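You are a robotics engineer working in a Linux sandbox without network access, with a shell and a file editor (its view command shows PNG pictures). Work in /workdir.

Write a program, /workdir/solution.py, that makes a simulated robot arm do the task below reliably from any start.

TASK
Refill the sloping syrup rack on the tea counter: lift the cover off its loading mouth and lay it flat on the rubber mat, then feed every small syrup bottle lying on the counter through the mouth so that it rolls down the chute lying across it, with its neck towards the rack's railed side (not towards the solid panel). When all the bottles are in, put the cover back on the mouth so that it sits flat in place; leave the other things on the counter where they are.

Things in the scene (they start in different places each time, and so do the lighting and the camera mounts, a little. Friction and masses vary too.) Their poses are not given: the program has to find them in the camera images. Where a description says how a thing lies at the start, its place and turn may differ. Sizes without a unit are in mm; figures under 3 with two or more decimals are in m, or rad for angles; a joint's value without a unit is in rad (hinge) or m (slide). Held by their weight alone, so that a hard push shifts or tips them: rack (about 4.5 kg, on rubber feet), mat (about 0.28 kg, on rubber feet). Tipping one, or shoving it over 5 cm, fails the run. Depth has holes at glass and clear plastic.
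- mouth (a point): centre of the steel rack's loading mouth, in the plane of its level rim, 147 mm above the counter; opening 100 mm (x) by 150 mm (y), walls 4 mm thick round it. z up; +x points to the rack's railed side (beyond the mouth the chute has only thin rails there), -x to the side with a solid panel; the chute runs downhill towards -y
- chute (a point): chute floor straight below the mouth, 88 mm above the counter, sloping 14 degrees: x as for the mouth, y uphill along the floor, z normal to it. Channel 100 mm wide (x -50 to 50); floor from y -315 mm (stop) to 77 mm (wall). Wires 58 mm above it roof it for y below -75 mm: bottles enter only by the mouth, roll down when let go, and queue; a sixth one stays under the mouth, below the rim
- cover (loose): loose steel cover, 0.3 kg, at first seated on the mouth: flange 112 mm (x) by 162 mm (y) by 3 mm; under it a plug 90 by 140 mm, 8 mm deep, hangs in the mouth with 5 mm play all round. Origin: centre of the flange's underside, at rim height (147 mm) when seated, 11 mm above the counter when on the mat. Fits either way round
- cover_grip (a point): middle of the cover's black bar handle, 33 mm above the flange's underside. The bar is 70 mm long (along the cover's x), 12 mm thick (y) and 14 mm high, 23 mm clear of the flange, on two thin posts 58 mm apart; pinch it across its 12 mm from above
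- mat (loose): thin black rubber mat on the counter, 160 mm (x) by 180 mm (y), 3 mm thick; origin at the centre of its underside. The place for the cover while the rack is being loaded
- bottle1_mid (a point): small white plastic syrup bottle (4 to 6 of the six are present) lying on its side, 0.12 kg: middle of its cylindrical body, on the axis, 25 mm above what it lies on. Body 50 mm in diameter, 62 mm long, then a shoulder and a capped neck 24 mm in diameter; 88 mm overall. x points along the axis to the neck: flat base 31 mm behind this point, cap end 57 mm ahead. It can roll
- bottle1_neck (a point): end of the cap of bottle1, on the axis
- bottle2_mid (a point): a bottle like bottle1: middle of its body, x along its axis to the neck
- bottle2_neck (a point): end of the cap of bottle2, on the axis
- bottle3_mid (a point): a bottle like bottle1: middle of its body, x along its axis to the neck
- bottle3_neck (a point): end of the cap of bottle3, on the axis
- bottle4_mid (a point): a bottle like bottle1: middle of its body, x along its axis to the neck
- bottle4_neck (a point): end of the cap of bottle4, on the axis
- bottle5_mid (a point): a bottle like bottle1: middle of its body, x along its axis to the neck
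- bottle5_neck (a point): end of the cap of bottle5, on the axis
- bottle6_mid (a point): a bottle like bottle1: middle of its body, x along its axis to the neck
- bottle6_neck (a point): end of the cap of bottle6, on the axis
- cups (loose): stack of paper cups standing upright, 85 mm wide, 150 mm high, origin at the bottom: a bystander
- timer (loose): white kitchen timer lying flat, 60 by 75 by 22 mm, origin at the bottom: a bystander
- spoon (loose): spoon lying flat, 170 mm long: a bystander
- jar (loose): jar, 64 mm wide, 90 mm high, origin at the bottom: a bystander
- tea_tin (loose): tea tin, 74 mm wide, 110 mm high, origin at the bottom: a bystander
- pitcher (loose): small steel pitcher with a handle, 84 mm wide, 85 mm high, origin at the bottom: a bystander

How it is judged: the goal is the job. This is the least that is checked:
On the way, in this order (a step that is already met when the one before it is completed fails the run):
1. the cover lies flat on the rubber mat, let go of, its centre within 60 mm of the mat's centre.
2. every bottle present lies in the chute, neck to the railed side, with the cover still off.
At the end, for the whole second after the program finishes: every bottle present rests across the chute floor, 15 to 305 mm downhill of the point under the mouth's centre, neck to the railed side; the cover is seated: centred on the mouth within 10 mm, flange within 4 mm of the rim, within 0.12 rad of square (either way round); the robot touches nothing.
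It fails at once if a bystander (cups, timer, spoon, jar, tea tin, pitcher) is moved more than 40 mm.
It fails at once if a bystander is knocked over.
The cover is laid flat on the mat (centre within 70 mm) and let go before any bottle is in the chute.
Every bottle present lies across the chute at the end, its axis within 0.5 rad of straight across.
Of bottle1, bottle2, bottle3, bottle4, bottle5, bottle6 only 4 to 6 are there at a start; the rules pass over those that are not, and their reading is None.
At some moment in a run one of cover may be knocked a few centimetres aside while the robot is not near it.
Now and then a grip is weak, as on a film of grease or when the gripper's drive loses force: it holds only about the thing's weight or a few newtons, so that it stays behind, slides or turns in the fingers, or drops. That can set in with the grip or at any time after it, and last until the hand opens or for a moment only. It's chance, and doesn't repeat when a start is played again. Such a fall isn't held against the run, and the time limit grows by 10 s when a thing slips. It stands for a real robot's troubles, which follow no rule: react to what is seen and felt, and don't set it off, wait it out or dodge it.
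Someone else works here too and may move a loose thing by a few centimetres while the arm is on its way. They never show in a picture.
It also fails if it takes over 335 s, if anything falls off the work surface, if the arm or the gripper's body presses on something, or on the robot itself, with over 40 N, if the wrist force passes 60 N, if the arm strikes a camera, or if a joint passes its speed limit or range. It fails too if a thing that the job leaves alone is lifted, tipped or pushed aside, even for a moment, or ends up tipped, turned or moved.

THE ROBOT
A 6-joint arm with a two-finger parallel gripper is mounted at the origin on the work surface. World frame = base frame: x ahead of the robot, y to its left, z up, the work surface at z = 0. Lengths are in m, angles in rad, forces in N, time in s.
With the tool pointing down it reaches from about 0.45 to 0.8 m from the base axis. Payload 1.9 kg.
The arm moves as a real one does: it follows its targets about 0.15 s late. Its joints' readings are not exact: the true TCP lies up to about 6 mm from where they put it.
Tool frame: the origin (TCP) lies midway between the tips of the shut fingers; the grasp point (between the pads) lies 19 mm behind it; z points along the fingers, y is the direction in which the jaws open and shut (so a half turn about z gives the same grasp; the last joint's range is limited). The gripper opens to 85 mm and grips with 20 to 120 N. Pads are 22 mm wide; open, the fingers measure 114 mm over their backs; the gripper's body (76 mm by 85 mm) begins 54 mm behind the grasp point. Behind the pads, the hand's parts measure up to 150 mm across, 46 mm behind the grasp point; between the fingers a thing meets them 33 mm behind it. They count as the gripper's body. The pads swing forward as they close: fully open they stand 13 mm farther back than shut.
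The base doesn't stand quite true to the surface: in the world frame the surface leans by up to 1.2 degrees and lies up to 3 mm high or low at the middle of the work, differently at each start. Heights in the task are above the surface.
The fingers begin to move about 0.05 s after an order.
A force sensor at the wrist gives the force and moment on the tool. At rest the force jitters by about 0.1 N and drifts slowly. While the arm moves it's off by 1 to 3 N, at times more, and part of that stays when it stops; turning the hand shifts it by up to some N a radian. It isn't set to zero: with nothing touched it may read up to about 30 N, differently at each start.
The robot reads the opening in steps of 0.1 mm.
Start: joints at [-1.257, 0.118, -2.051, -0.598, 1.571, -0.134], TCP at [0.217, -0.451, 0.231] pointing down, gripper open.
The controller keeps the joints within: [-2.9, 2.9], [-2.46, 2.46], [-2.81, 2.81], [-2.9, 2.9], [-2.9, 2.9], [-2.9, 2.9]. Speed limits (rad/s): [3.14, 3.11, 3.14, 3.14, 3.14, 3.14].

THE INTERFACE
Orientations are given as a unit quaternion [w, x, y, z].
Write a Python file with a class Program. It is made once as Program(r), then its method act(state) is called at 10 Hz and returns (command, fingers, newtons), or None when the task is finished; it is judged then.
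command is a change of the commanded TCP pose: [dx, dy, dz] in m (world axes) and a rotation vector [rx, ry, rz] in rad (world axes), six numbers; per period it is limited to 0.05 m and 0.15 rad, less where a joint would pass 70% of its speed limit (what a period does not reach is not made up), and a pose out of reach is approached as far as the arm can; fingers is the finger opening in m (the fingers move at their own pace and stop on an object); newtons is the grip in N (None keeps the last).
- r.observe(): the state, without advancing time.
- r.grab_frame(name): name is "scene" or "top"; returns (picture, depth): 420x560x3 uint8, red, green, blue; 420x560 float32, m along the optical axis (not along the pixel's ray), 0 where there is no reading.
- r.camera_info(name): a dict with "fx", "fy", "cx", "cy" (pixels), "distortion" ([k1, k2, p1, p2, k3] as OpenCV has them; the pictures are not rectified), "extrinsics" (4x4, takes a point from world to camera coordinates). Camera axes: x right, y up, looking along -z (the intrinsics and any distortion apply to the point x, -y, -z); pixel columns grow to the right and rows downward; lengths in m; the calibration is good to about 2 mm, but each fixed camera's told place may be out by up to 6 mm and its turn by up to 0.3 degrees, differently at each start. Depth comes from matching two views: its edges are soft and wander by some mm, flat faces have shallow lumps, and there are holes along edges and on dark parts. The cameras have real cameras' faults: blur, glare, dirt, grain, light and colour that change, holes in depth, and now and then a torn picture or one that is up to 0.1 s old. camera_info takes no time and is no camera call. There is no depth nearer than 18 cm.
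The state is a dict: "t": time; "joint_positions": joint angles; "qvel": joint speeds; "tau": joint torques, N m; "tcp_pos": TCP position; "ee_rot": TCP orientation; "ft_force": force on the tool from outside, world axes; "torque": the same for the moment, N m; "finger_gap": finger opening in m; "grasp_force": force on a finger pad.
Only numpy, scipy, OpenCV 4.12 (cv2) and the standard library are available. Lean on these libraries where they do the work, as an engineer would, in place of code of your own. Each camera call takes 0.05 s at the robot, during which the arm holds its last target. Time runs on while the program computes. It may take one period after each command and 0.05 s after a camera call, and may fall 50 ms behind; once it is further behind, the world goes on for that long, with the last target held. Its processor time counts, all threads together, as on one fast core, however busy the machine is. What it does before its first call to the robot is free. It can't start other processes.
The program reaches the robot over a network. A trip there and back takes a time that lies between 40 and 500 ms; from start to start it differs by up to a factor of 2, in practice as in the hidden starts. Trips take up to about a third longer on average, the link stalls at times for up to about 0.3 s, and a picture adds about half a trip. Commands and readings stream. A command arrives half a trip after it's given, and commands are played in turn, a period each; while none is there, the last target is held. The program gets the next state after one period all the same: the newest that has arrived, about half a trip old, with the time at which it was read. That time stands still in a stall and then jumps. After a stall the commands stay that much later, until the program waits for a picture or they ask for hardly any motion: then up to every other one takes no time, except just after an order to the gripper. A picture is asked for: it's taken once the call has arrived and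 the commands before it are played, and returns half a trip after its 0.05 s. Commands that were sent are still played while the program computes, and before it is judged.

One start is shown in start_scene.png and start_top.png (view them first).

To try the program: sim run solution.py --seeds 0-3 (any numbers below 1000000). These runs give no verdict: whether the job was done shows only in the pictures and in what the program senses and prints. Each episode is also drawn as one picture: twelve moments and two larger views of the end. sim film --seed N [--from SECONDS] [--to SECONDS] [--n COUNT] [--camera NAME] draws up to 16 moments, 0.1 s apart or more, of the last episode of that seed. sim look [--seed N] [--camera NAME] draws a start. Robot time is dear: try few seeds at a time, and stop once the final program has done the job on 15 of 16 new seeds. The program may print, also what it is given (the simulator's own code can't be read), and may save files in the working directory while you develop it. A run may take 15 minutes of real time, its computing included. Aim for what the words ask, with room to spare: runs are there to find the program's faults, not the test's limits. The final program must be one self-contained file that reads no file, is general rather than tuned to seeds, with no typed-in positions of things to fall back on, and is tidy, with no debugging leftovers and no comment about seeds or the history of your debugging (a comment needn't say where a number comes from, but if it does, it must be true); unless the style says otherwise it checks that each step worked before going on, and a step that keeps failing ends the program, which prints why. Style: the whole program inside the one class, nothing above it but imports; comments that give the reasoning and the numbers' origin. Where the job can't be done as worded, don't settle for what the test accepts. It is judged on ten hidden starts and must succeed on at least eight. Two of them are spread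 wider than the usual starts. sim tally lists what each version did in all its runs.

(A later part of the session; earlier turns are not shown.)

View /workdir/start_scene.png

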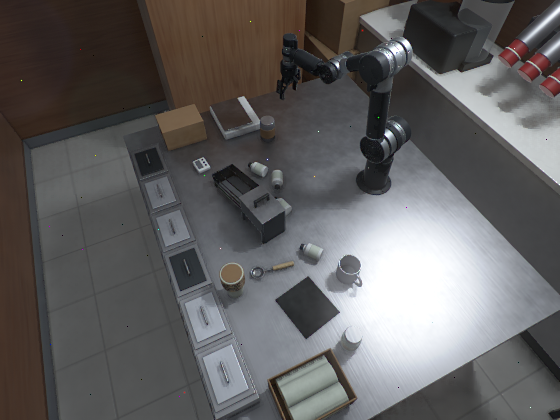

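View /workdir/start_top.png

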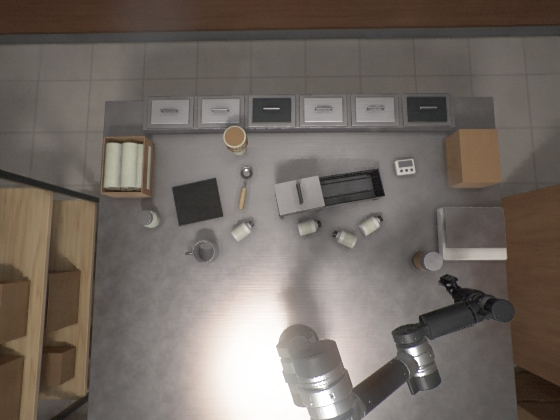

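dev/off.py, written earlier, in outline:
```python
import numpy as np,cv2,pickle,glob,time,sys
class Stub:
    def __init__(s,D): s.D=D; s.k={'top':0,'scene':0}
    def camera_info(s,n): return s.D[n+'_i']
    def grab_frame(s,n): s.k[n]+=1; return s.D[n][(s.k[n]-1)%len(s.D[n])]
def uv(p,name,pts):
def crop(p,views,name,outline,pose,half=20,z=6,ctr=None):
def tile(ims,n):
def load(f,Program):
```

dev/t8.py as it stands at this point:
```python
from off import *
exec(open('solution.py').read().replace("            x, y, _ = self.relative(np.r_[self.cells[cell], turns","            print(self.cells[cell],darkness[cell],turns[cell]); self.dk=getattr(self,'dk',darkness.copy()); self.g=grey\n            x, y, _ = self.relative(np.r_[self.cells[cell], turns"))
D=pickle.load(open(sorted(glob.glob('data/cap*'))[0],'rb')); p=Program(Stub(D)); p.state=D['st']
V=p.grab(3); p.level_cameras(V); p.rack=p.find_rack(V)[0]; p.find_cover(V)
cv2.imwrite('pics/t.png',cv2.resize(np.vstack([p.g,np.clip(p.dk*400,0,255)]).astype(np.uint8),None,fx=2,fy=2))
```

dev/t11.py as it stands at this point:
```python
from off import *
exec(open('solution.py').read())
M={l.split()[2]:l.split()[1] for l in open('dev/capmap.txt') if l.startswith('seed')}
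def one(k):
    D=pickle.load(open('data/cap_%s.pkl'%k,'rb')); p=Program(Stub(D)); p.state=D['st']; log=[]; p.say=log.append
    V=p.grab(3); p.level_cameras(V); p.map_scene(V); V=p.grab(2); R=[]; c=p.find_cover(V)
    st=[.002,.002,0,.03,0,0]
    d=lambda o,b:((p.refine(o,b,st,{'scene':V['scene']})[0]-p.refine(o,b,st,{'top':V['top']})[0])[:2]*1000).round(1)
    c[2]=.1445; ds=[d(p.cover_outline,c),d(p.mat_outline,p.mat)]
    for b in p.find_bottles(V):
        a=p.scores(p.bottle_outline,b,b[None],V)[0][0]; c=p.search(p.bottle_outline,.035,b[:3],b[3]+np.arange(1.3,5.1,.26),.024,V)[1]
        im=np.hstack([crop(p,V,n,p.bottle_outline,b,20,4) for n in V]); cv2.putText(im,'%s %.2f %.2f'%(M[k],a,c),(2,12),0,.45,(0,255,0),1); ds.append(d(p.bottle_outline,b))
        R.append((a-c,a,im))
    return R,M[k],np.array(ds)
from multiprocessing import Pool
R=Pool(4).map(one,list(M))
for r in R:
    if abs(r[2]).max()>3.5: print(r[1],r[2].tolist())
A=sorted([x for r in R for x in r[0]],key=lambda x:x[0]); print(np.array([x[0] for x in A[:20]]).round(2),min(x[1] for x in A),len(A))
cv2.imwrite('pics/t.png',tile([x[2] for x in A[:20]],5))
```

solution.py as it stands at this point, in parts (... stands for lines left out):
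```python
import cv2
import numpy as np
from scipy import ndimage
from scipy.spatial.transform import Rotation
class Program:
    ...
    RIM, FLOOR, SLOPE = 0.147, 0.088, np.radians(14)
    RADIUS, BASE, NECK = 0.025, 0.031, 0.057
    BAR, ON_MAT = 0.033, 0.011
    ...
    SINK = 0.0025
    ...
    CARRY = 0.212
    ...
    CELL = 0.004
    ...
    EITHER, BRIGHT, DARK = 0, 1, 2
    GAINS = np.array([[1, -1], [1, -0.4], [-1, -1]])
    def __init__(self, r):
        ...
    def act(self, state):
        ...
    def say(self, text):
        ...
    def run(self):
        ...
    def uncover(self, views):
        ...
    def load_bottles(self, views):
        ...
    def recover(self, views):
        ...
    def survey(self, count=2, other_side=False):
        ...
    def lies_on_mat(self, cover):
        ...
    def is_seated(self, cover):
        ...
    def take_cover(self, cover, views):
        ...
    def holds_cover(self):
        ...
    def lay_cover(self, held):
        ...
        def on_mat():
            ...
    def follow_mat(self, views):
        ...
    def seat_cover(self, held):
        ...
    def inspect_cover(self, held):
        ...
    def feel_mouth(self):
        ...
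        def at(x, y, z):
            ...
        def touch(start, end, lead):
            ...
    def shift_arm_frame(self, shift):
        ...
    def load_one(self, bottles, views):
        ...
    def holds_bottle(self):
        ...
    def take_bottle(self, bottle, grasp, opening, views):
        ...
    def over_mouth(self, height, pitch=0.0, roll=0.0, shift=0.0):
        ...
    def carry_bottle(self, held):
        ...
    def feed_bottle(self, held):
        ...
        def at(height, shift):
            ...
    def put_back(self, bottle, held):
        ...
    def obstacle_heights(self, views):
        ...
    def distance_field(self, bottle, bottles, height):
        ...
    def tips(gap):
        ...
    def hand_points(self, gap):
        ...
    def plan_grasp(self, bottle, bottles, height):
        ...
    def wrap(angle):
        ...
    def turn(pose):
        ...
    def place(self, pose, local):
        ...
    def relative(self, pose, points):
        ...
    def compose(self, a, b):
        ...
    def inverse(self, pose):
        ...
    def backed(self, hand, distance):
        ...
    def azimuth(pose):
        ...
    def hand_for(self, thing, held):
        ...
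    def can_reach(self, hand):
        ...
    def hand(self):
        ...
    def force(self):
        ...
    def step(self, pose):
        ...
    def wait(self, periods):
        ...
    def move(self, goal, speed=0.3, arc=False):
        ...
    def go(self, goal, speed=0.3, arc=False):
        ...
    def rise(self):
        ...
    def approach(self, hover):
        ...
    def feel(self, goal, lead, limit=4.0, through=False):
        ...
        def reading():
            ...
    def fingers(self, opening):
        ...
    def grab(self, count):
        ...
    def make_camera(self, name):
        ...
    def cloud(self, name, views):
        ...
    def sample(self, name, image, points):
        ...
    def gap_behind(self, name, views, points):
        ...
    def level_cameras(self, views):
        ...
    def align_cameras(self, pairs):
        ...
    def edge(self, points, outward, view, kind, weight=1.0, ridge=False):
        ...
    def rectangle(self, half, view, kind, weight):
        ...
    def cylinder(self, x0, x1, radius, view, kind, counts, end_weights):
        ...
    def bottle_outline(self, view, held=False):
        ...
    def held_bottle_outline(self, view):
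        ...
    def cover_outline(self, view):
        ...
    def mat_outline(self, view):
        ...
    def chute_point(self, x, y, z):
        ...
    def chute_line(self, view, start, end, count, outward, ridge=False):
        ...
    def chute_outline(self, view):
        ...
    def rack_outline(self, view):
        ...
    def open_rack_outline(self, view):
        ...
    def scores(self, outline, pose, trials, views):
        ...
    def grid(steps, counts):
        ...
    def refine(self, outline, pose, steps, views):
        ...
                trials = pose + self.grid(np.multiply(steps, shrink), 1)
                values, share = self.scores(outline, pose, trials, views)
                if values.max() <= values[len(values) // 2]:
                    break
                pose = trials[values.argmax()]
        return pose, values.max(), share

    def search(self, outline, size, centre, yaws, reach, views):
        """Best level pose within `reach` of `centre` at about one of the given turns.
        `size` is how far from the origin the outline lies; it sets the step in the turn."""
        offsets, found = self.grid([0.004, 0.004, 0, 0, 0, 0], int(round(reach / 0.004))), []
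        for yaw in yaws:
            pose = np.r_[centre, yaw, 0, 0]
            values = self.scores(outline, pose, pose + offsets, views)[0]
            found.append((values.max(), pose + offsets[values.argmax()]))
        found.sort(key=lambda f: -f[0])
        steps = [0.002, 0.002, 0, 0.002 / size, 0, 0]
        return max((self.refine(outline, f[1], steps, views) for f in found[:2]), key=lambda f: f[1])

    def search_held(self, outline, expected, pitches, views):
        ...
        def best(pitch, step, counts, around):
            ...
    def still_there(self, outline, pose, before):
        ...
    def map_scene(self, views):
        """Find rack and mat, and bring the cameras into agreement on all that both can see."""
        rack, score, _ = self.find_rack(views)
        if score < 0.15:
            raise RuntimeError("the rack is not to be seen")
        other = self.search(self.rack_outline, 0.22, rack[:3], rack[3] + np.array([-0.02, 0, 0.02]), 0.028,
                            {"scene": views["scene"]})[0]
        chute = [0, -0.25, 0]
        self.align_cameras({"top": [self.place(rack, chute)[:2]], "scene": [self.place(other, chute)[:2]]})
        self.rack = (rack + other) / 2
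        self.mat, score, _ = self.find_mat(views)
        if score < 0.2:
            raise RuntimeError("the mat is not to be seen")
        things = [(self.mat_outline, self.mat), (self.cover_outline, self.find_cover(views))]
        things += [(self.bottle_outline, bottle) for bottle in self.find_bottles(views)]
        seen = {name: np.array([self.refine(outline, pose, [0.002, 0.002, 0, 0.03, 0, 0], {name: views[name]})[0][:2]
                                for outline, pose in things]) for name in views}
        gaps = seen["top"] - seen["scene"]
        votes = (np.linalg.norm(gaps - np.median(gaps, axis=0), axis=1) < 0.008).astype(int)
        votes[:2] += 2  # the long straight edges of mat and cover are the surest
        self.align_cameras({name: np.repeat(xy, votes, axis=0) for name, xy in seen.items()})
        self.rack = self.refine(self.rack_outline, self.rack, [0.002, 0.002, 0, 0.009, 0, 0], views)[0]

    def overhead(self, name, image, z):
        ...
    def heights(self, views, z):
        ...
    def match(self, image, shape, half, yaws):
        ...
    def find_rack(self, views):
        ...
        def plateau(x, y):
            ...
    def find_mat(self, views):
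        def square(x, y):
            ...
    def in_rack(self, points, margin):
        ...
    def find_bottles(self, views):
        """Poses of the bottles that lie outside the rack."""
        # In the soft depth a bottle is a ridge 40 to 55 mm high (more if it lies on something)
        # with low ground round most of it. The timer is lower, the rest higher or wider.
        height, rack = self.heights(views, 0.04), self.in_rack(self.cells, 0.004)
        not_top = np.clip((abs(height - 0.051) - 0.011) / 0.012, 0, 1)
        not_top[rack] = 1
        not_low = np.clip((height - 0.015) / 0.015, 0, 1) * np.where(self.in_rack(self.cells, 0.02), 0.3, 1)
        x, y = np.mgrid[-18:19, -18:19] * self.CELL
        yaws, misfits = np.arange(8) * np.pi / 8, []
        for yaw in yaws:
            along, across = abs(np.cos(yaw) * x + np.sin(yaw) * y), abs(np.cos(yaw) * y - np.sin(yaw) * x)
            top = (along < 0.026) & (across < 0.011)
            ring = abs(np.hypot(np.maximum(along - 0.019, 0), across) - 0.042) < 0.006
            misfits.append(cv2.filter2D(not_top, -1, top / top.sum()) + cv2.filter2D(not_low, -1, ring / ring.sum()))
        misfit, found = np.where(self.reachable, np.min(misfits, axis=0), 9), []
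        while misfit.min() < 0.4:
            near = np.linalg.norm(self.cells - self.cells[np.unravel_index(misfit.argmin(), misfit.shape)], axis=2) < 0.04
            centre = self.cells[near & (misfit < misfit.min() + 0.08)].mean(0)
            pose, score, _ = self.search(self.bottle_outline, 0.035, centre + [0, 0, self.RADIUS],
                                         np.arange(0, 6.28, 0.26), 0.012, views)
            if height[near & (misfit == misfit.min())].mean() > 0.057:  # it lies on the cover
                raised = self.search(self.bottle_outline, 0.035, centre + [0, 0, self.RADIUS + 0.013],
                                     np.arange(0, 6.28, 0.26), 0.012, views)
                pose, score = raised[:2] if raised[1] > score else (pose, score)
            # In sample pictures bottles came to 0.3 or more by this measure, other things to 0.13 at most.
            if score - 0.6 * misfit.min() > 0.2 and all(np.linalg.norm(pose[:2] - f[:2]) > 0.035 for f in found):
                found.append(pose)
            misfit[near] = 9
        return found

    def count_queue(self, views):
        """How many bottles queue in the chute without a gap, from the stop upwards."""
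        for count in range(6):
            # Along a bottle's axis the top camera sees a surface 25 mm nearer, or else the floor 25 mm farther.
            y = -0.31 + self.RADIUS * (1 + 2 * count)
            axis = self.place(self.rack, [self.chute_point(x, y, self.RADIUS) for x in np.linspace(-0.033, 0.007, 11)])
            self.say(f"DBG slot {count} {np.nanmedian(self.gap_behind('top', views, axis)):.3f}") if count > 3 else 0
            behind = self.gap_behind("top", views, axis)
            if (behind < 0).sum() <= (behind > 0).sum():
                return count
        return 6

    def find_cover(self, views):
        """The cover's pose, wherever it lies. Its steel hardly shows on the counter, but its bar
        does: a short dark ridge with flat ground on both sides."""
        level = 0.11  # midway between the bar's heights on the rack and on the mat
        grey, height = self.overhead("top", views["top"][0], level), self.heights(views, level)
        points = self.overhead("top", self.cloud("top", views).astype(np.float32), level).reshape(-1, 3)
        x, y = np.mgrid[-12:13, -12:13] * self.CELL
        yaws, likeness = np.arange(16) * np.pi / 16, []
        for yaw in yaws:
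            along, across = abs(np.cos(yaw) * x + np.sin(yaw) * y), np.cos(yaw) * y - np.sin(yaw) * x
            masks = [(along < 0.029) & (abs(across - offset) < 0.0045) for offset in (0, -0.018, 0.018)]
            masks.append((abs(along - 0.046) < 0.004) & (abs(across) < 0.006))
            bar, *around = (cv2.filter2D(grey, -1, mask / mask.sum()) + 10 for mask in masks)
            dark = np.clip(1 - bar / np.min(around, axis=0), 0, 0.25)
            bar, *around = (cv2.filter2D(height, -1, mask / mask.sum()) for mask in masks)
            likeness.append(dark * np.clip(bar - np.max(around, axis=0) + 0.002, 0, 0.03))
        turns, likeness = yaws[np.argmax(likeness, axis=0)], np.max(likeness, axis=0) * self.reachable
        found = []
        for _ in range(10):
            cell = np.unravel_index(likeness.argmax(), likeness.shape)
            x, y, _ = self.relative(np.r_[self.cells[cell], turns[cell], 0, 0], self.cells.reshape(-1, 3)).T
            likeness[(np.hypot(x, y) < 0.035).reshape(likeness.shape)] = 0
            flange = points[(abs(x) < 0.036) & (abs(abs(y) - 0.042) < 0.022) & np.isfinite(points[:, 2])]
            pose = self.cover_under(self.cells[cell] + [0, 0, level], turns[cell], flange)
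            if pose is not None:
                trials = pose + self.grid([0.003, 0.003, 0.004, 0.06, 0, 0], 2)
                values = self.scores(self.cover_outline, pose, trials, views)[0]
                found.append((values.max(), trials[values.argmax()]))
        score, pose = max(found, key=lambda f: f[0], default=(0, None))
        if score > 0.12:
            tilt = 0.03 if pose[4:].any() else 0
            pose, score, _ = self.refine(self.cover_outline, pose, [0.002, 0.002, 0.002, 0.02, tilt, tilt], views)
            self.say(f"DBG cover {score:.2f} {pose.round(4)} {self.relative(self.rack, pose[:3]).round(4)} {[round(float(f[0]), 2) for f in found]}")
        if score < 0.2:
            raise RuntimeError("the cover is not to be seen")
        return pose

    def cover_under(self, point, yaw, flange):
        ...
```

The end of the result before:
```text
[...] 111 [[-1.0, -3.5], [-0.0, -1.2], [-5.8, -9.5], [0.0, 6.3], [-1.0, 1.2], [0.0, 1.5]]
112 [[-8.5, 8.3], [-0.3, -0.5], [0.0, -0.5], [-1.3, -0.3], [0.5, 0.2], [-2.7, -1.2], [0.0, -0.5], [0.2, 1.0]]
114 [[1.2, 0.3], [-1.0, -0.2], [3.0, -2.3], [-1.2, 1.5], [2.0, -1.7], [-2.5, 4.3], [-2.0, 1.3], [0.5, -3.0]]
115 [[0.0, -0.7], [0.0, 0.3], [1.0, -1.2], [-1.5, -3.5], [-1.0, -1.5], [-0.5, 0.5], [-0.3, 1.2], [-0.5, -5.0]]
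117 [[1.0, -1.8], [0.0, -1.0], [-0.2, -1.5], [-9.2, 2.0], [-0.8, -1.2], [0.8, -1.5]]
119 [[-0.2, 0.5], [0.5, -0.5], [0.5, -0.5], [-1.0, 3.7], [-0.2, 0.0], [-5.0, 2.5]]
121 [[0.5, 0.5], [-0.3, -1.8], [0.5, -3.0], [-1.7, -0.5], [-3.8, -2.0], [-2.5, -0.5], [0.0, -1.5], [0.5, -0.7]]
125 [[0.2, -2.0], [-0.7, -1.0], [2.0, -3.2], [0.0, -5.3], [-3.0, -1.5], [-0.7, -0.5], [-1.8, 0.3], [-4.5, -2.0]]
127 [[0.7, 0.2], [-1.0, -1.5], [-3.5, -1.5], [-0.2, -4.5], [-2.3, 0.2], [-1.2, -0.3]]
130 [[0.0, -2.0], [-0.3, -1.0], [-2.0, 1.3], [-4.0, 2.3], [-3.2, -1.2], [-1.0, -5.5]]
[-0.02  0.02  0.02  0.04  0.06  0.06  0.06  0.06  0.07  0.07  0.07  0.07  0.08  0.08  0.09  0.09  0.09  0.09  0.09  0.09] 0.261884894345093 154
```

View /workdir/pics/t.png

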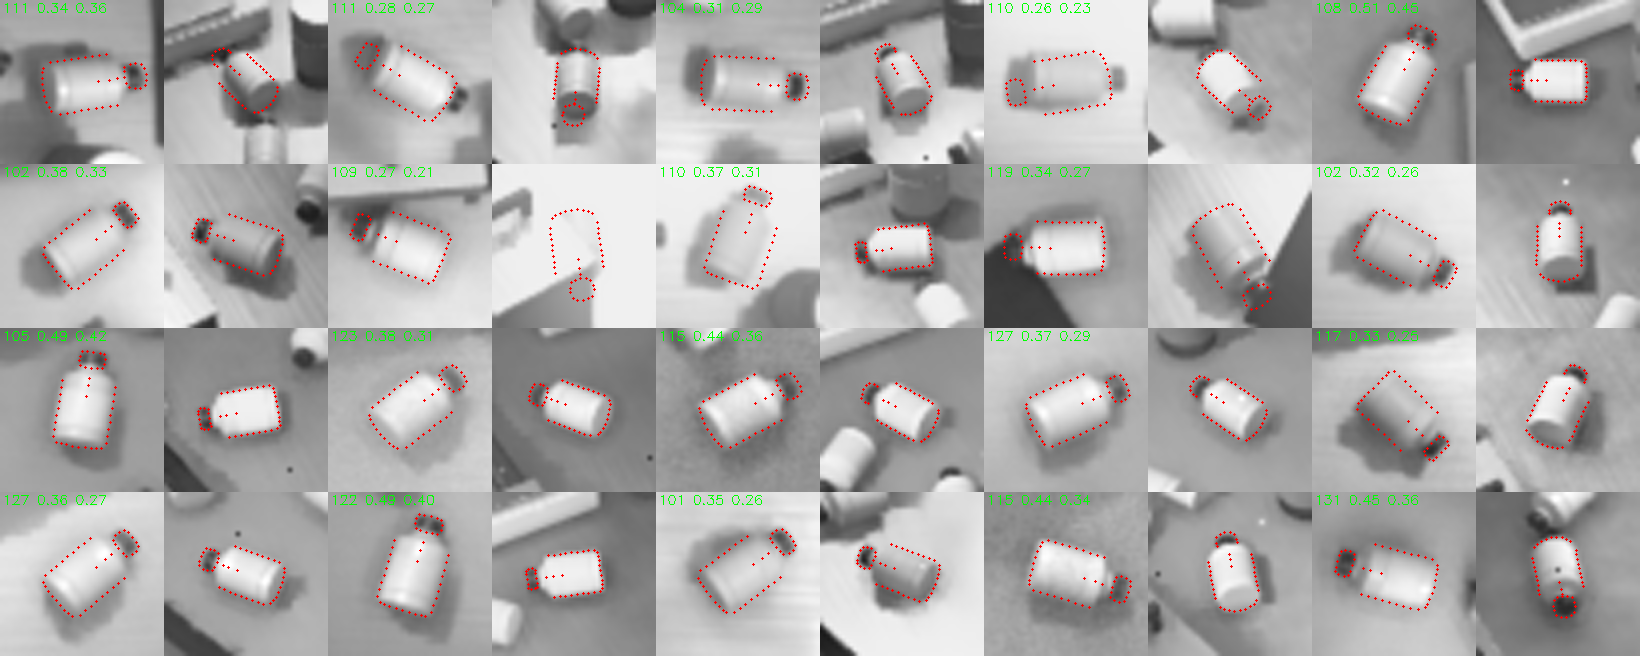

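```bash
cd /workdir; cat > dev/t12.py <<'E'
from off import *
exec(open('solution.py').read())
M={l.split()[2]:l.split()[1] for l in open('dev/capmap.txt') if l.startswith('seed')}
def one(k):
    D=pickle.load(open('data/cap_%s.pkl'%k,'rb')); p=Program(Stub(D)); p.state=D['st']; log=[]; p.say=log.append
    V=p.grab(3); p.level_cameras(V); p.map_scene(V); V=p.grab(2); R=[]
    g=np.array([[x,y,0] for x in (.04,.046,.052,.058) for y in (-.005,0,.005)])
    def cue(b,n):
        f=lambda q:np.nanmean(np.clip(p.gap_behind(n,V,p.place(b,q)),-.02,.04))
        return (f(g*[-1,1,1])-f(g))*1000
    for b in p.find_bottles(V):
        a=p.scores(p.bottle_outline,b,b[None],V)[0][0]; c,sc,_=p.search(p.bottle_outline,.035,b[:3],b[3]+np.pi+np.array([-.26,0,.26]),.016,V)
        R.append((int(M[k]),a,sc,cue(b,'top'),cue(c,'top'),cue(b,'scene'),cue(c,'scene')))
    return R
from multiprocessing import Pool
A=np.array([x for r in Pool(4).map(one,list(M)) for x in r]); np.set_printoptions(precision=2)
print(np.nanmean(A,0),np.nanstd(A,0)); print(A[np.argsort(A[:,1]-A[:,2])[:10]]); print(A[np.argsort(A[:,3]-A[:,4])[:12]])
for l in (.002,.004,.006): print(l,np.sort(A[:,1]-A[:,2]+l*(A[:,3]-A[:,4]))[:8])
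E
OMP_NUM_THREADS=1 python3 dev/t12.py 2>&1 | grep -v Warn
```

```text
[115.32   0.44   0.28  25.63 -13.14  15.93  -5.67] [ 9.07  0.07  0.08  6.88 18.75 17.33 22.1 ]
[[111.     0.28   0.27  -1.44  21.51 -31.75  35.71]
 [111.     0.34   0.29  27.07  -9.19   1.53 -13.06]
 [110.     0.26   0.21 -24.52  27.96 -47.97  52.1 ]
 [108.     0.51   0.45  25.7  -13.96  36.77 -21.47]
 [104.     0.31   0.25  21.23   3.18  19.64 -17.75]
 [110.     0.37   0.31  29.33 -24.88  21.42  -6.69]
 [102.     0.32   0.26  16.79  11.98  23.02  33.96]
 [105.     0.49   0.42  33.18 -12.65  19.42  17.83]
 [123.     0.38   0.31  23.88 -23.96  18.49 -21.86]
 [115.     0.44   0.36  25.81 -25.98  11.53  -8.6 ]]
[[110.     0.26   0.21 -24.52  27.96 -47.97  52.1 ]
 [111.     0.28   0.27  -1.44  21.51 -31.75  35.71]
 [124.     0.33   0.12  19.97  32.42 -28.96  43.78]
 [101.     0.37   0.16  17.82  29.26  28.81 -15.64]
 [120.     0.43   0.18  18.27  29.54   7.25  31.78]
 [117.     0.33   0.2   23.26  28.68  39.63  33.51]
 [120.     0.43   0.21  25.04  26.    26.59  24.27]
 [108.     0.37   0.24  21.01  21.61  29.52   6.41]
 [124.     0.36   0.26  22.52  22.31  31.09  12.93]
 [131.     0.41   0.21  34.87  34.06  20.19  33.8 ]
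 [101.     0.35   0.25  32.37  29.65  20.65   8.23]
 [102.     0.32   0.26  16.79  11.98  23.02  33.96]]
0.002 [-0.06 -0.03  0.08  0.1   0.1   0.11  0.12  0.12]
0.004 [-0.16 -0.08  0.09  0.1   0.11  0.11  0.13  0.13]
0.006 [-0.27 -0.12  0.1   0.1   0.11  0.11  0.13  0.13]
```

```bash
cd /workdir; sed -i 's/return (f(g\*\[-1,1,1\])-f(g))\*1000/return -f(g)*1000/' dev/t12.py; cat >> dev/t12.py <<'E'
print(np.sort(A[:,3])[:20]); print(np.sort(A[:,4]).round())
E
OMP_NUM_THREADS=1 python3 dev/t12.py 2>&1 | grep -v Warn | (head -11; tail -9)
```

```text
[115.32   0.44   0.28   3.16 -16.97  -0.29 -11.94] [ 9.07  0.07  0.08  4.6   8.75  8.31 13.4 ]
[[111.     0.28   0.27 -13.9    1.72 -20.72  11.81]
 [111.     0.34   0.29   3.06 -23.24 -18.08 -17.96]
 [110.     0.26   0.21 -19.52   8.01 -34.7   16.51]
 [108.     0.51   0.45   5.34 -17.06  -0.67 -29.54]
 [104.     0.31   0.25   2.3  -15.65   2.64 -13.25]
 [110.     0.37   0.31   4.75 -24.86  -5.75 -21.63]
 [102.     0.32   0.26  -5.37  -9.12   4.04  -6.04]
 [105.     0.49   0.42   9.11 -14.81  -4.87  -2.45]
 [123.     0.38   0.31   4.12 -19.96  -6.13 -25.96]
 [115.     0.44   0.36   5.39 -20.11  -0.12 -10.78]]
```

```bash
cd /workdir; OMP_NUM_THREADS=1 python3 dev/t12.py 2>&1 | grep -v Warn | tail -n +12
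```

```text
[[110.     0.26   0.21 -19.52   8.01 -34.7   16.51]
 [111.     0.28   0.27 -13.9    1.72 -20.72  11.81]
 [120.     0.43   0.18  -5.75   5.25  -0.8    6.57]
 [124.     0.33   0.12  -2.67   6.73 -10.73  12.08]
 [101.     0.37   0.16  -3.     2.06  20.     4.36]
 [120.     0.43   0.21  -1.     3.08   0.41  -4.74]
 [129.     0.34   0.21  -5.29  -1.4   10.03  -3.83]
 [117.     0.33   0.2    2.03   5.86  13.68  -2.02]
 [131.     0.41   0.21  10.11  11.67   0.42  11.89]
 [101.     0.35   0.25   8.16   8.96 -11.48 -18.97]
 [124.     0.36   0.26  -2.08  -2.28  -0.58 -10.71]
 [111.     0.43   0.19  -2.56  -3.26  -1.    10.1 ]]
0.002 [-0.01 -0.01  0.07  0.09  0.1   0.1   0.1   0.1 ]
0.004 [-0.06 -0.05  0.08  0.09  0.11  0.12  0.12  0.12]
0.006 [-0.12 -0.08  0.09  0.09  0.11  0.11  0.11  0.12]
[-19.52 -13.9   -8.63  -5.75  -5.57  -5.51  -5.37  -5.29  -3.63  -3.26  -3.    -2.67  -2.57  -2.56  -2.56  -2.53  -2.17  -2.08  -1.7   -1.58]
[-30. -28. -28. -27. -27. -27. -27. -27. -27. -26. -26. -26. -26. -26. -26. -26. -25. -25. -25. -25. -25. -25. -25. -25. -25. -24. -24. -24. -24. -24. -24. -24. -24. -24. -24. -24. -23. -23. -23.
 -23. -23. -23. -23. -23. -23. -23. -23. -23. -22. -22. -22. -22. -22. -22. -22. -22. -22. -22. -22. -22. -22. -21. -21. -21. -21. -21. -21. -21. -21. -21. -20. -20. -20. -20. -20. -20. -20. -20.
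 -20. -19. -19. -19. -19. -19. -19. -19. -19. -18. -18. -18. -18. -18. -17. -17. -17. -17. -17. -17. -16. -16. -16. -16. -16. -16. -15. -15. -15. -15. -15. -14. -14. -14. -13. -13. -12. -12. -12.
 -12. -11. -11. -11. -11. -10. -10. -10. -10.  -9.  -9.  -7.  -7.  -7.  -6.  -6.  -6.  -5.  -5.  -5.  -5.  -4.  -4.  -3.  -3.  -3.  -2.  -1.   2.   2.   3.   5.   6.   7.   8.   9.  12.]
```

```bash
cd /workdir; python3 - <<'E'
s=open('solution.py').read()
def rep(a,b):
    global s
    assert s.count(a)==1,(a,s.count(a)); s=s.replace(a,b)
a=s.index("            pose, score, _ = self.search(self.bottle_outline, 0.035, centre + [0, 0, self.RADIUS],");b=s.index("            # In sample pictures")
s=s[:a]+'''            pose, score = self.fit_bottle(centre + [0, 0, self.RADIUS], views)
            if height[misfit == misfit.min()].mean() > 0.057:  # it may lie on the cover
                pose, score = max((pose, score), self.fit_bottle(centre + [0, 0, self.RADIUS + 0.013], views),
                                  key=lambda f: f[1])
'''+s[b:]
rep('''    def count_queue(''','''    def fit_bottle(self, centre, views):
        """Pose and score of the bottle near `centre`. A shadow behind its base can pass for the cap,
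        but not in depth: that lies within 9 mm of a real neck's axis, and some 20 mm behind a shadow's."""
        neck = np.array([[x, y, 0] for x in (0.04, 0.046, 0.052, 0.058) for y in (-0.005, 0, 0.005)])

        def best(yaws):
            pose, score, _ = self.search(self.bottle_outline, 0.035, centre, yaws, 0.012, views)
            hollow = np.nan_to_num(self.gap_behind("top", views, self.place(pose, neck))).clip(-0.02, 0.04).mean()
            return pose, score, hollow

        yaws = np.arange(24) * np.pi / 12
        fit = best(yaws)
        if fit[2] > 0.004:
            fit = max(map(best, np.split(yaws, 4)), key=lambda f: f[1] - 7 * max(f[2], 0))
        return fit[:2]

    def count_queue(''')
rep('''        votes = (np.linalg.norm(gaps - np.median(gaps, axis=0), axis=1) < 0.008).astype(int)
        votes[:2] += 2 ''','''        gaps = np.linalg.norm(gaps - np.median(gaps, axis=0), axis=1)
        votes = (gaps <= max(0.007, np.median(gaps))).astype(int)
        votes[:2] *= 3 ''')
rep("if score - 0.6 * misfit.min() > 0.2 and","if score - 0.6 * misfit.min() > 0.16 and")
rep("bottles came to 0.3 or more by this measure, other things to 0.13 at most.","bottles came to 0.2 or more by this measure, other things to 0.13 at most.")
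open('solution.py','w').write(s)
E
OMP_NUM_THREADS=1 python3 dev/t10.py | cut -c1-100 | awk '{printf "%s | ", $0; if(NR%2==0) print ""}';  OMP_NUM_THREADS=1 python3 dev/t11.py | tail -1
cat > dev/t13.py <<'E'
from off import *
exec(open('solution.py').read().replace("            if score - 0.6 * misfit","            LOG.append((score,misfit.min(),*pose[:2]))\n            if score - 0.6 * misfit"))
def one(f):
    global LOG; LOG=[]
    D=pickle.load(open(f,'rb')); p=Program(Stub(D)); p.state=D['st']; p.say=lambda t:0
    V=p.grab(3); p.level_cameras(V); p.map_scene(V); V=p.grab(2); t=time.process_time(); p.find_bottles(V); return LOG,time.process_time()-t
from multiprocessing import Pool
R=Pool(4).map(one,glob.glob('data/cap*')); A=np.array([x for r in R for x in r[0]]); m=A[:,0]-.6*A[:,1]; print(np.mean([r[1] for r in R]))
print(np.c_[m,A][np.argsort(m)][(np.sort(m)>.09)&(np.sort(m)<.27)])
E
OMP_NUM_THREADS=1 python3 dev/t13.py
```

View /workdir/pics/t.png

```text
100 rack [ 0.64  0.04 -0.04] cov [  2.   1. 147.] n=6 q=0 min 0.39 room [12, 12, 12, 10, 12, 10] rac | 101 rack [0.56 0.09 0.16] cov [ -1.   4. 149.] n=4 q=0 min 0.35 room [12, 12, 12, 12] rackonly [12,  | 
102the cover is not to be seen | 103 rack [0.66 0.08 0.26] cov [  3.  -0. 146.] n=4 q=0 min 0.44 room [12, 12, 12, 11] rackonly [12,  | 
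104 rack [0.6  0.01 0.  ] cov [ -1.   3. 148.] n=6 q=0 min 0.31 room [12, 11, 12, 11, 12, 12] rackon | 105 rack [ 0.67 -0.02  0.13] cov [ -0.   2. 148.] n=5 q=0 min 0.43 room [12, 11, 12, 12, 12] rackonl | 
106 rack [ 0.66 -0.09  0.11] cov [  2.  -1. 148.] n=4 q=0 min 0.41 room [11, 11, 12, 11] rackonly [1 | 107 rack [ 0.61 -0.06  0.22] cov [  1.  -1. 147.] n=6 q=0 min 0.40 room [12, 10, 12, 12, 11, 12] rac | 
108 rack [0.69 0.04 0.07] cov [ -1.   1. 147.] n=5 q=0 min 0.37 room [12, 11, 11, 12, 12] rackonly [ | 109 rack [0.56 0.08 0.07] cov [  1.   3. 150.] n=4 q=0 min 0.27 room [12, 11, 12, 3] rackonly [12, 1 | 
110 rack [ 0.55 -0.04  0.13] cov [  1.   5. 152.] n=5 q=0 min 0.22 room [12, 11, 12, 5, 11] rackonly | 111 rack [ 0.61 -0.03  0.18] cov [  1.  -0. 147.] n=4 q=0 min 0.31 room [-3, 12, 12, 12] rackonly [1 | 
112 rack [ 0.58 -0.05 -0.04] cov [ -1.   2. 147.] n=6 q=0 min 0.49 room [12, 8, 12, 11, 12, 12] rack | 113 rack [0.63 0.03 0.17] cov [  1.   5. 148.] n=4 q=0 min 0.46 room [11, 12, 12, 12] rackonly [11,  | 
114 rack [ 0.66 -0.1   0.2 ] cov [  0.   1. 146.] n=6 q=0 min 0.42 room [12, 12, 12, 12, 12, 11] rac | 115 rack [ 0.6  -0.1   0.23] cov [ -3.   1. 148.] n=6 q=0 min 0.40 room [12, 11, 12, 12, 12, 12] rac | 
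116 rack [0.57 0.14 0.29] cov [  1.   2. 146.] n=5 q=0 min 0.39 room [12, 12, 12, 12, 12] rackonly [ | 117 rack [0.7  0.02 0.08] cov [  1.   1. 150.] n=4 q=0 min 0.30 room [12, 12, 12, 12] rackonly [12,  | 
118 rack [0.7  0.01 0.03] cov [  1.  -0. 149.] n=4 q=0 min 0.36 room [8, 12, 9, 12] rackonly [12, 12 | 119 rack [0.61 0.13 0.  ] cov [  1.   2. 147.] n=4 q=0 min 0.34 room [12, 12, 12, 12] rackonly [12,  | 
120 rack [ 0.59 -0.01  0.18] cov [  1.   3. 149.] n=5 q=0 min 0.38 room [12, 10, 12, 12, 11] rackonl | 121 rack [0.63 0.07 0.16] cov [  1.   4. 146.] n=6 q=0 min 0.44 room [12, 12, 12, 12, 11, 12] rackon | 
122 rack [ 0.7  -0.07  0.02] cov [  1.  -2. 146.] n=5 q=0 min 0.44 room [11, 12, 12, 8, 12] rackonly | 123 rack [ 0.7  -0.13  0.01] cov [ -1.   4. 148.] n=5 q=0 min 0.38 room [12, 12, 12, 11, 11] rackonl | 
124 rack [0.57 0.03 0.21] cov [  1.   5. 148.] n=5 q=0 min 0.33 room [12, 12, 12, 12, 12] rackonly [ | 125 rack [ 0.66 -0.1   0.02] cov [ -0.   3. 149.] n=6 q=0 min 0.32 room [12, 12, 12, 12, 12, 12] rac | 
126 rack [0.57 0.08 0.29] cov [ -1.   0. 146.] n=6 q=0 min 0.45 room [10, 12, 12, 12, 12, 10] rackon | 127 rack [0.64 0.06 0.27] cov [  1.   3. 147.] n=4 q=0 min 0.36 room [12, 12, 12, 12] rackonly [12,  | 
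128 rack [ 0.68 -0.01  0.11] cov [  1.   3. 149.] n=4 q=0 min 0.36 room [12, 12, 12, 11] rackonly [1 | 129 rack [ 0.63 -0.02  0.27] cov [  2.   6. 151.] n=4 q=0 min 0.34 room [11, 12, 12, 12] rackonly [1 | 
130 rack [ 0.6  -0.14  0.09] cov [  1.   3. 149.] n=4 q=0 min 0.45 room [12, 11, 11, 12] rackonly [1 | 131 rack [ 0.7  -0.1   0.03] cov [  3.   5. 151.] n=4 q=0 min 0.40 room [12, 12, 12, 12] rackonly [1 | 
[-0.04 -0.01  0.02  0.02  0.05  0.06  0.06  0.06  0.07  0.07  0.07  0.07  0.07  0.08  0.08  0.09  0.09  0.09  0.09  0.09] 0.2217443298758068 154
1.3604148931500002
[[ 0.0999  0.1745  0.1244  0.2903  0.4575]
 [ 0.1011  0.2066  0.1759  0.2535  0.3852]
 [ 0.1066  0.1755  0.1148  0.3186  0.3623]
 [ 0.1075  0.1783  0.118   0.3074  0.3653]
 [ 0.1076  0.2065  0.1648  0.25    0.3844]
 [ 0.1092  0.1842  0.125   0.3068  0.3663]
 [ 0.1134  0.1873  0.1231  0.3301  0.4097]
 [ 0.1151  0.2331  0.1967  0.2514  0.3807]
 [ 0.1155  0.1848  0.1157  0.3289  0.4088]
 [ 0.1286  0.1954  0.1113  0.2899  0.4609]
 [ 0.13    0.2561  0.2102  0.2526  0.3825]
 [ 0.221   0.2217  0.0013  0.3686 -0.2713]
 [ 0.2387  0.2389  0.0004  0.3681 -0.2726]
 [ 0.2448  0.269   0.0403  0.4627  0.0644]
 [ 0.2538  0.2749  0.0351  0.4626  0.063 ]
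 [ 0.2687  0.2687  0.      0.4327 -0.324 ]]
```

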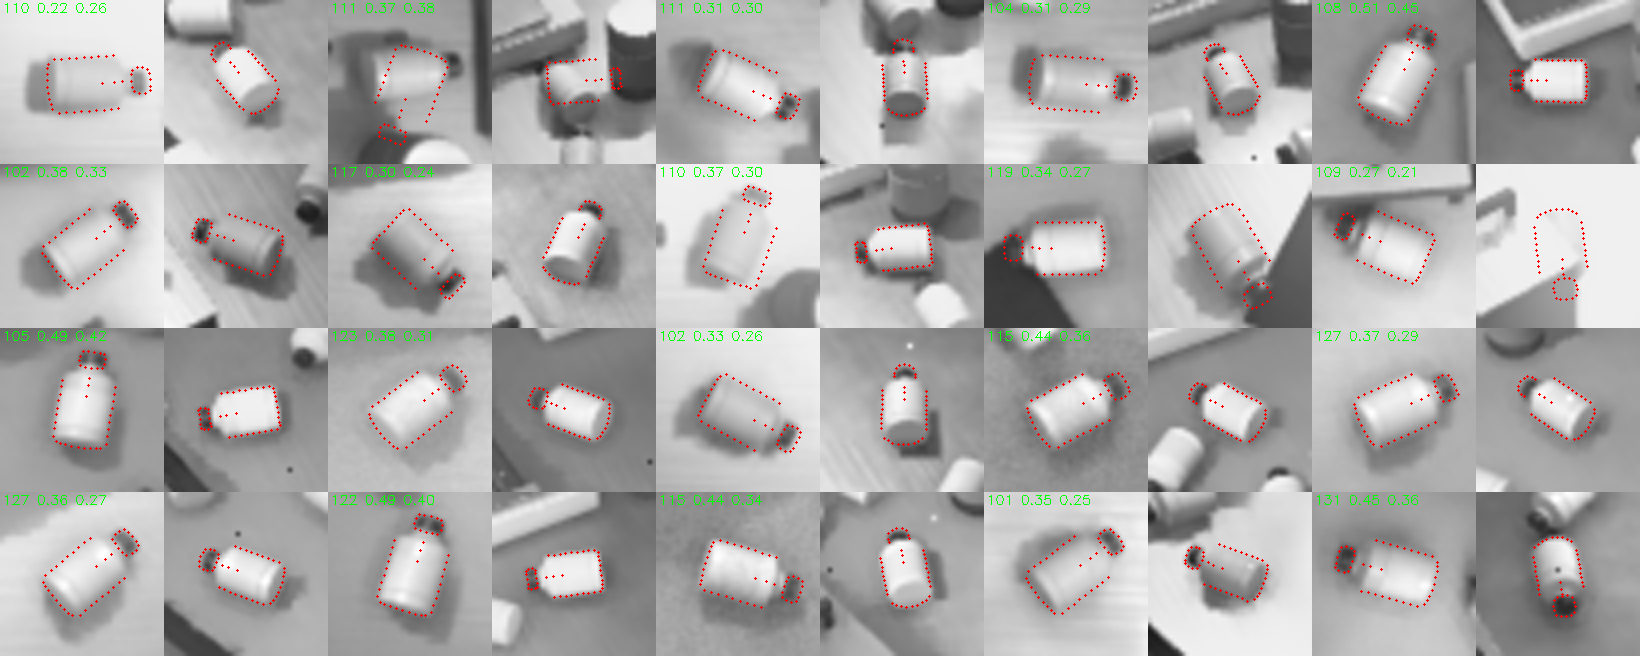

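```bash
cd /workdir; python3 - <<'E'
s=open('solution.py').read()
def rep(a,b):
    global s
    assert s.count(a)==1,(a,s.count(a)); s=s.replace(a,b)
a=s.index("    def fit_bottle(");b=s.index("    def count_queue(")
s=s[:a]+'''    def fit_bottle(self, centre, views):
        """Pose and score of the bottle near `centre`. Shadows and dark neighbours can pass for its
        cap in the pictures, so the top camera's depth has to agree too. Soft as it is, it lies
        about 19 mm in front of the axis along the body and 3 mm along the neck."""
        body = [[x, y, 0] for x in (-0.02, -0.005, 0.01, 0.025) for y in (-0.01, 0, 0.01)]
        neck = [[x, y, 0] for x in (0.04, 0.046, 0.052, 0.058) for y in (-0.005, 0, 0.005)]

        def penalty(trials):
            points = np.array(body + neck) @ self.turn(trials).as_matrix().transpose(0, 2, 1) + trials[:, None, :3]
            behind = self.gap_behind("top", views, points.reshape(-1, 3)).reshape(len(trials), -1)
            error = np.nan_to_num(abs(behind + np.repeat([0.019, 0.003], 12)), nan=0.006)
            return 16 * np.clip(error - 0.004, 0, 0.02).mean(1)

        pose, score, _ = self.search(self.bottle_outline, 0.035, centre, np.arange(24) * np.pi / 12, 0.012, views, penalty)
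        return pose, score - penalty(pose[None])[0]

'''+s[b:]
rep("def search(self, outline, size, centre, yaws, reach, views):","def search(self, outline, size, centre, yaws, reach, views, penalty=lambda trials: np.zeros(1)):")
rep("values = self.scores(outline, pose, pose + offsets, views)[0]\n","values = self.scores(outline, pose, pose + offsets, views)[0] - penalty(pose + offsets)\n")
rep("for f in found[:2]), key=lambda f: f[1])","for f in found[:2]),\n                   key=lambda f: f[1] - penalty(f[0][None])[0])")
open('solution.py','w').write(s)
E
sed -i 's/(np.sort(m)>.09)&(np.sort(m)<.27)/(np.sort(m)>.03)\&(np.sort(m)<.26)/' dev/t13.py; OMP_NUM_THREADS=1 python3 dev/t13.py; OMP_NUM_THREADS=1 python3 dev/t11.py | tail -1
cat > dev/t8.py <<'E'
from off import *
exec(open('solution.py').read().replace("            if pose is not None:\n                trials","            print(self.cells[cell],self.lk[cell],turns[cell],pose)\n            if pose is not None:\n                trials").replace("        found = []\n        for _ in range(10)","        found = []; self.lk=likeness.copy()\n        for _ in range(10)"))
k=[l.split()[2] for l in open('dev/capmap.txt') if l.startswith('seed 102')][0]
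D=pickle.load(open('data/cap_%s.pkl'%k,'rb')); p=Program(Stub(D)); p.state=D['st']
V=p.grab(3); p.level_cameras(V); p.map_scene(V); print(p.rack); p.find_cover(V)
E
python3 dev/t8.py 2>&1 | tail -30
```

View /workdir/pics/t.png

```text
0.8849820983499995
[[ 0.0337  0.2668  0.3886  0.4846 -0.5545]
 [ 0.1951  0.1958  0.0012  0.3687 -0.2714]
 [ 0.2037  0.2037  0.      0.4223  0.1479]
 [ 0.2161  0.2163  0.0004  0.3681 -0.2726]
 [ 0.2189  0.2431  0.0403  0.4627  0.0641]
 [ 0.2191  0.2407  0.036   0.4626  0.0634]
 [ 0.2247  0.2247  0.      0.4107  0.1958]
 [ 0.2256  0.2326  0.0116  0.4373 -0.1819]
 [ 0.2327  0.2327  0.      0.4106  0.1955]
 [ 0.2361  0.2361  0.      0.4327 -0.324 ]
 [ 0.241   0.2422  0.0019  0.522   0.1977]
 [ 0.2527  0.2582  0.0091  0.4365 -0.1832]]
[ 0.218 -0.542  0.   ] 0.0075 0.0 None
[ 0.246 -0.514  0.   ] 0.0075 1.3744467859455345 None
[ 0.102 -0.426  0.   ] 0.006091694 0.5890486225480862 None
[0.73 0.05 0.  ] 0.0053944467 0.19634954084936207 [0.7052 0.052  0.1459 0.1963 0.1619 0.0562]
[ 0.738 -0.126  0.   ] 0.0047083525 1.1780972450961724 None
[ 0.134 -0.642  0.   ] 0.0043833624 2.552544031041707 None
[ 0.65  -0.162  0.   ] 0.0039400016 1.3744467859455345 None
[ 0.054 -0.33   0.   ] 0.003900606 0.9817477042468103 None
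[ 0.162 -0.666  0.   ] 0.003426388 2.945243112740431 None
[ 0.554 -0.29   0.   ] 0.0032756042 2.1598449493429825 [ 0.5647 -0.3175 -0.0009  2.1598  0.1025  0.0631]
   0.0 s  DBG cover 0.53 [ 0.6977  0.0498  0.1511  0.0663 -0.0481  0.0037] [0.0024 0.0035 0.1536] [0.38, 0.15]
[ 0.696   0.0459 -0.0025  0.0629  0.      0.    ]
[ 0.218 -0.546  0.   ] 0.0075 0.0 None
[ 0.246 -0.518  0.   ] 0.0075 1.3744467859455345 None
[ 0.102 -0.426  0.   ] 0.006960989 0.5890486225480862 None
[0.726 0.05  0.   ] 0.005318011 0.19634954084936207 [ 0.7072  0.0512  0.144   0.1963  0.     -0.    ]
[ 0.738 -0.126  0.   ] 0.0047428906 1.1780972450961724 None
[ 0.134 -0.642  0.   ] 0.0046487814 2.552544031041707 None
[ 0.054 -0.33   0.   ] 0.003874796 0.9817477042468103 None
[ 0.65  -0.162  0.   ] 0.003873988 1.3744467859455345 None
[ 0.162 -0.67   0.   ] 0.0034006892 2.945243112740431 None
[ 0.55 -0.29  0.  ] 0.0031610841 2.1598449493429825 [ 0.5604 -0.3134 -0.0009  2.1598  0.     -0.    ]
   0.0 s  DBG cover 0.53 [0.6972 0.0484 0.1473 0.0561 0.     0.    ] [0.0014 0.0025 0.1498] [0.45, 0.14]
multiprocessing.pool.RemoteTraceback: 
"""
Traceback (most recent call last):
  File "/workdir/dev/t11.py", line 6, in one
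    V=p.grab(3); p.level_cameras(V); p.map_scene(V); V=p.grab(2); R=[]; c=p.find_cover(V)
                                                                          ~~~~~~~~~~~~^^^
  File "<string>", line 1086, in find_cover
RuntimeError: the cover is not to be seen
"""

The above exception was the direct cause of the following exception:

Traceback (most recent call last):
  File "/workdir/dev/t11.py", line 16, in <module>
    R=Pool(4).map(one,list(M))
RuntimeError: the cover is not to be seen
```

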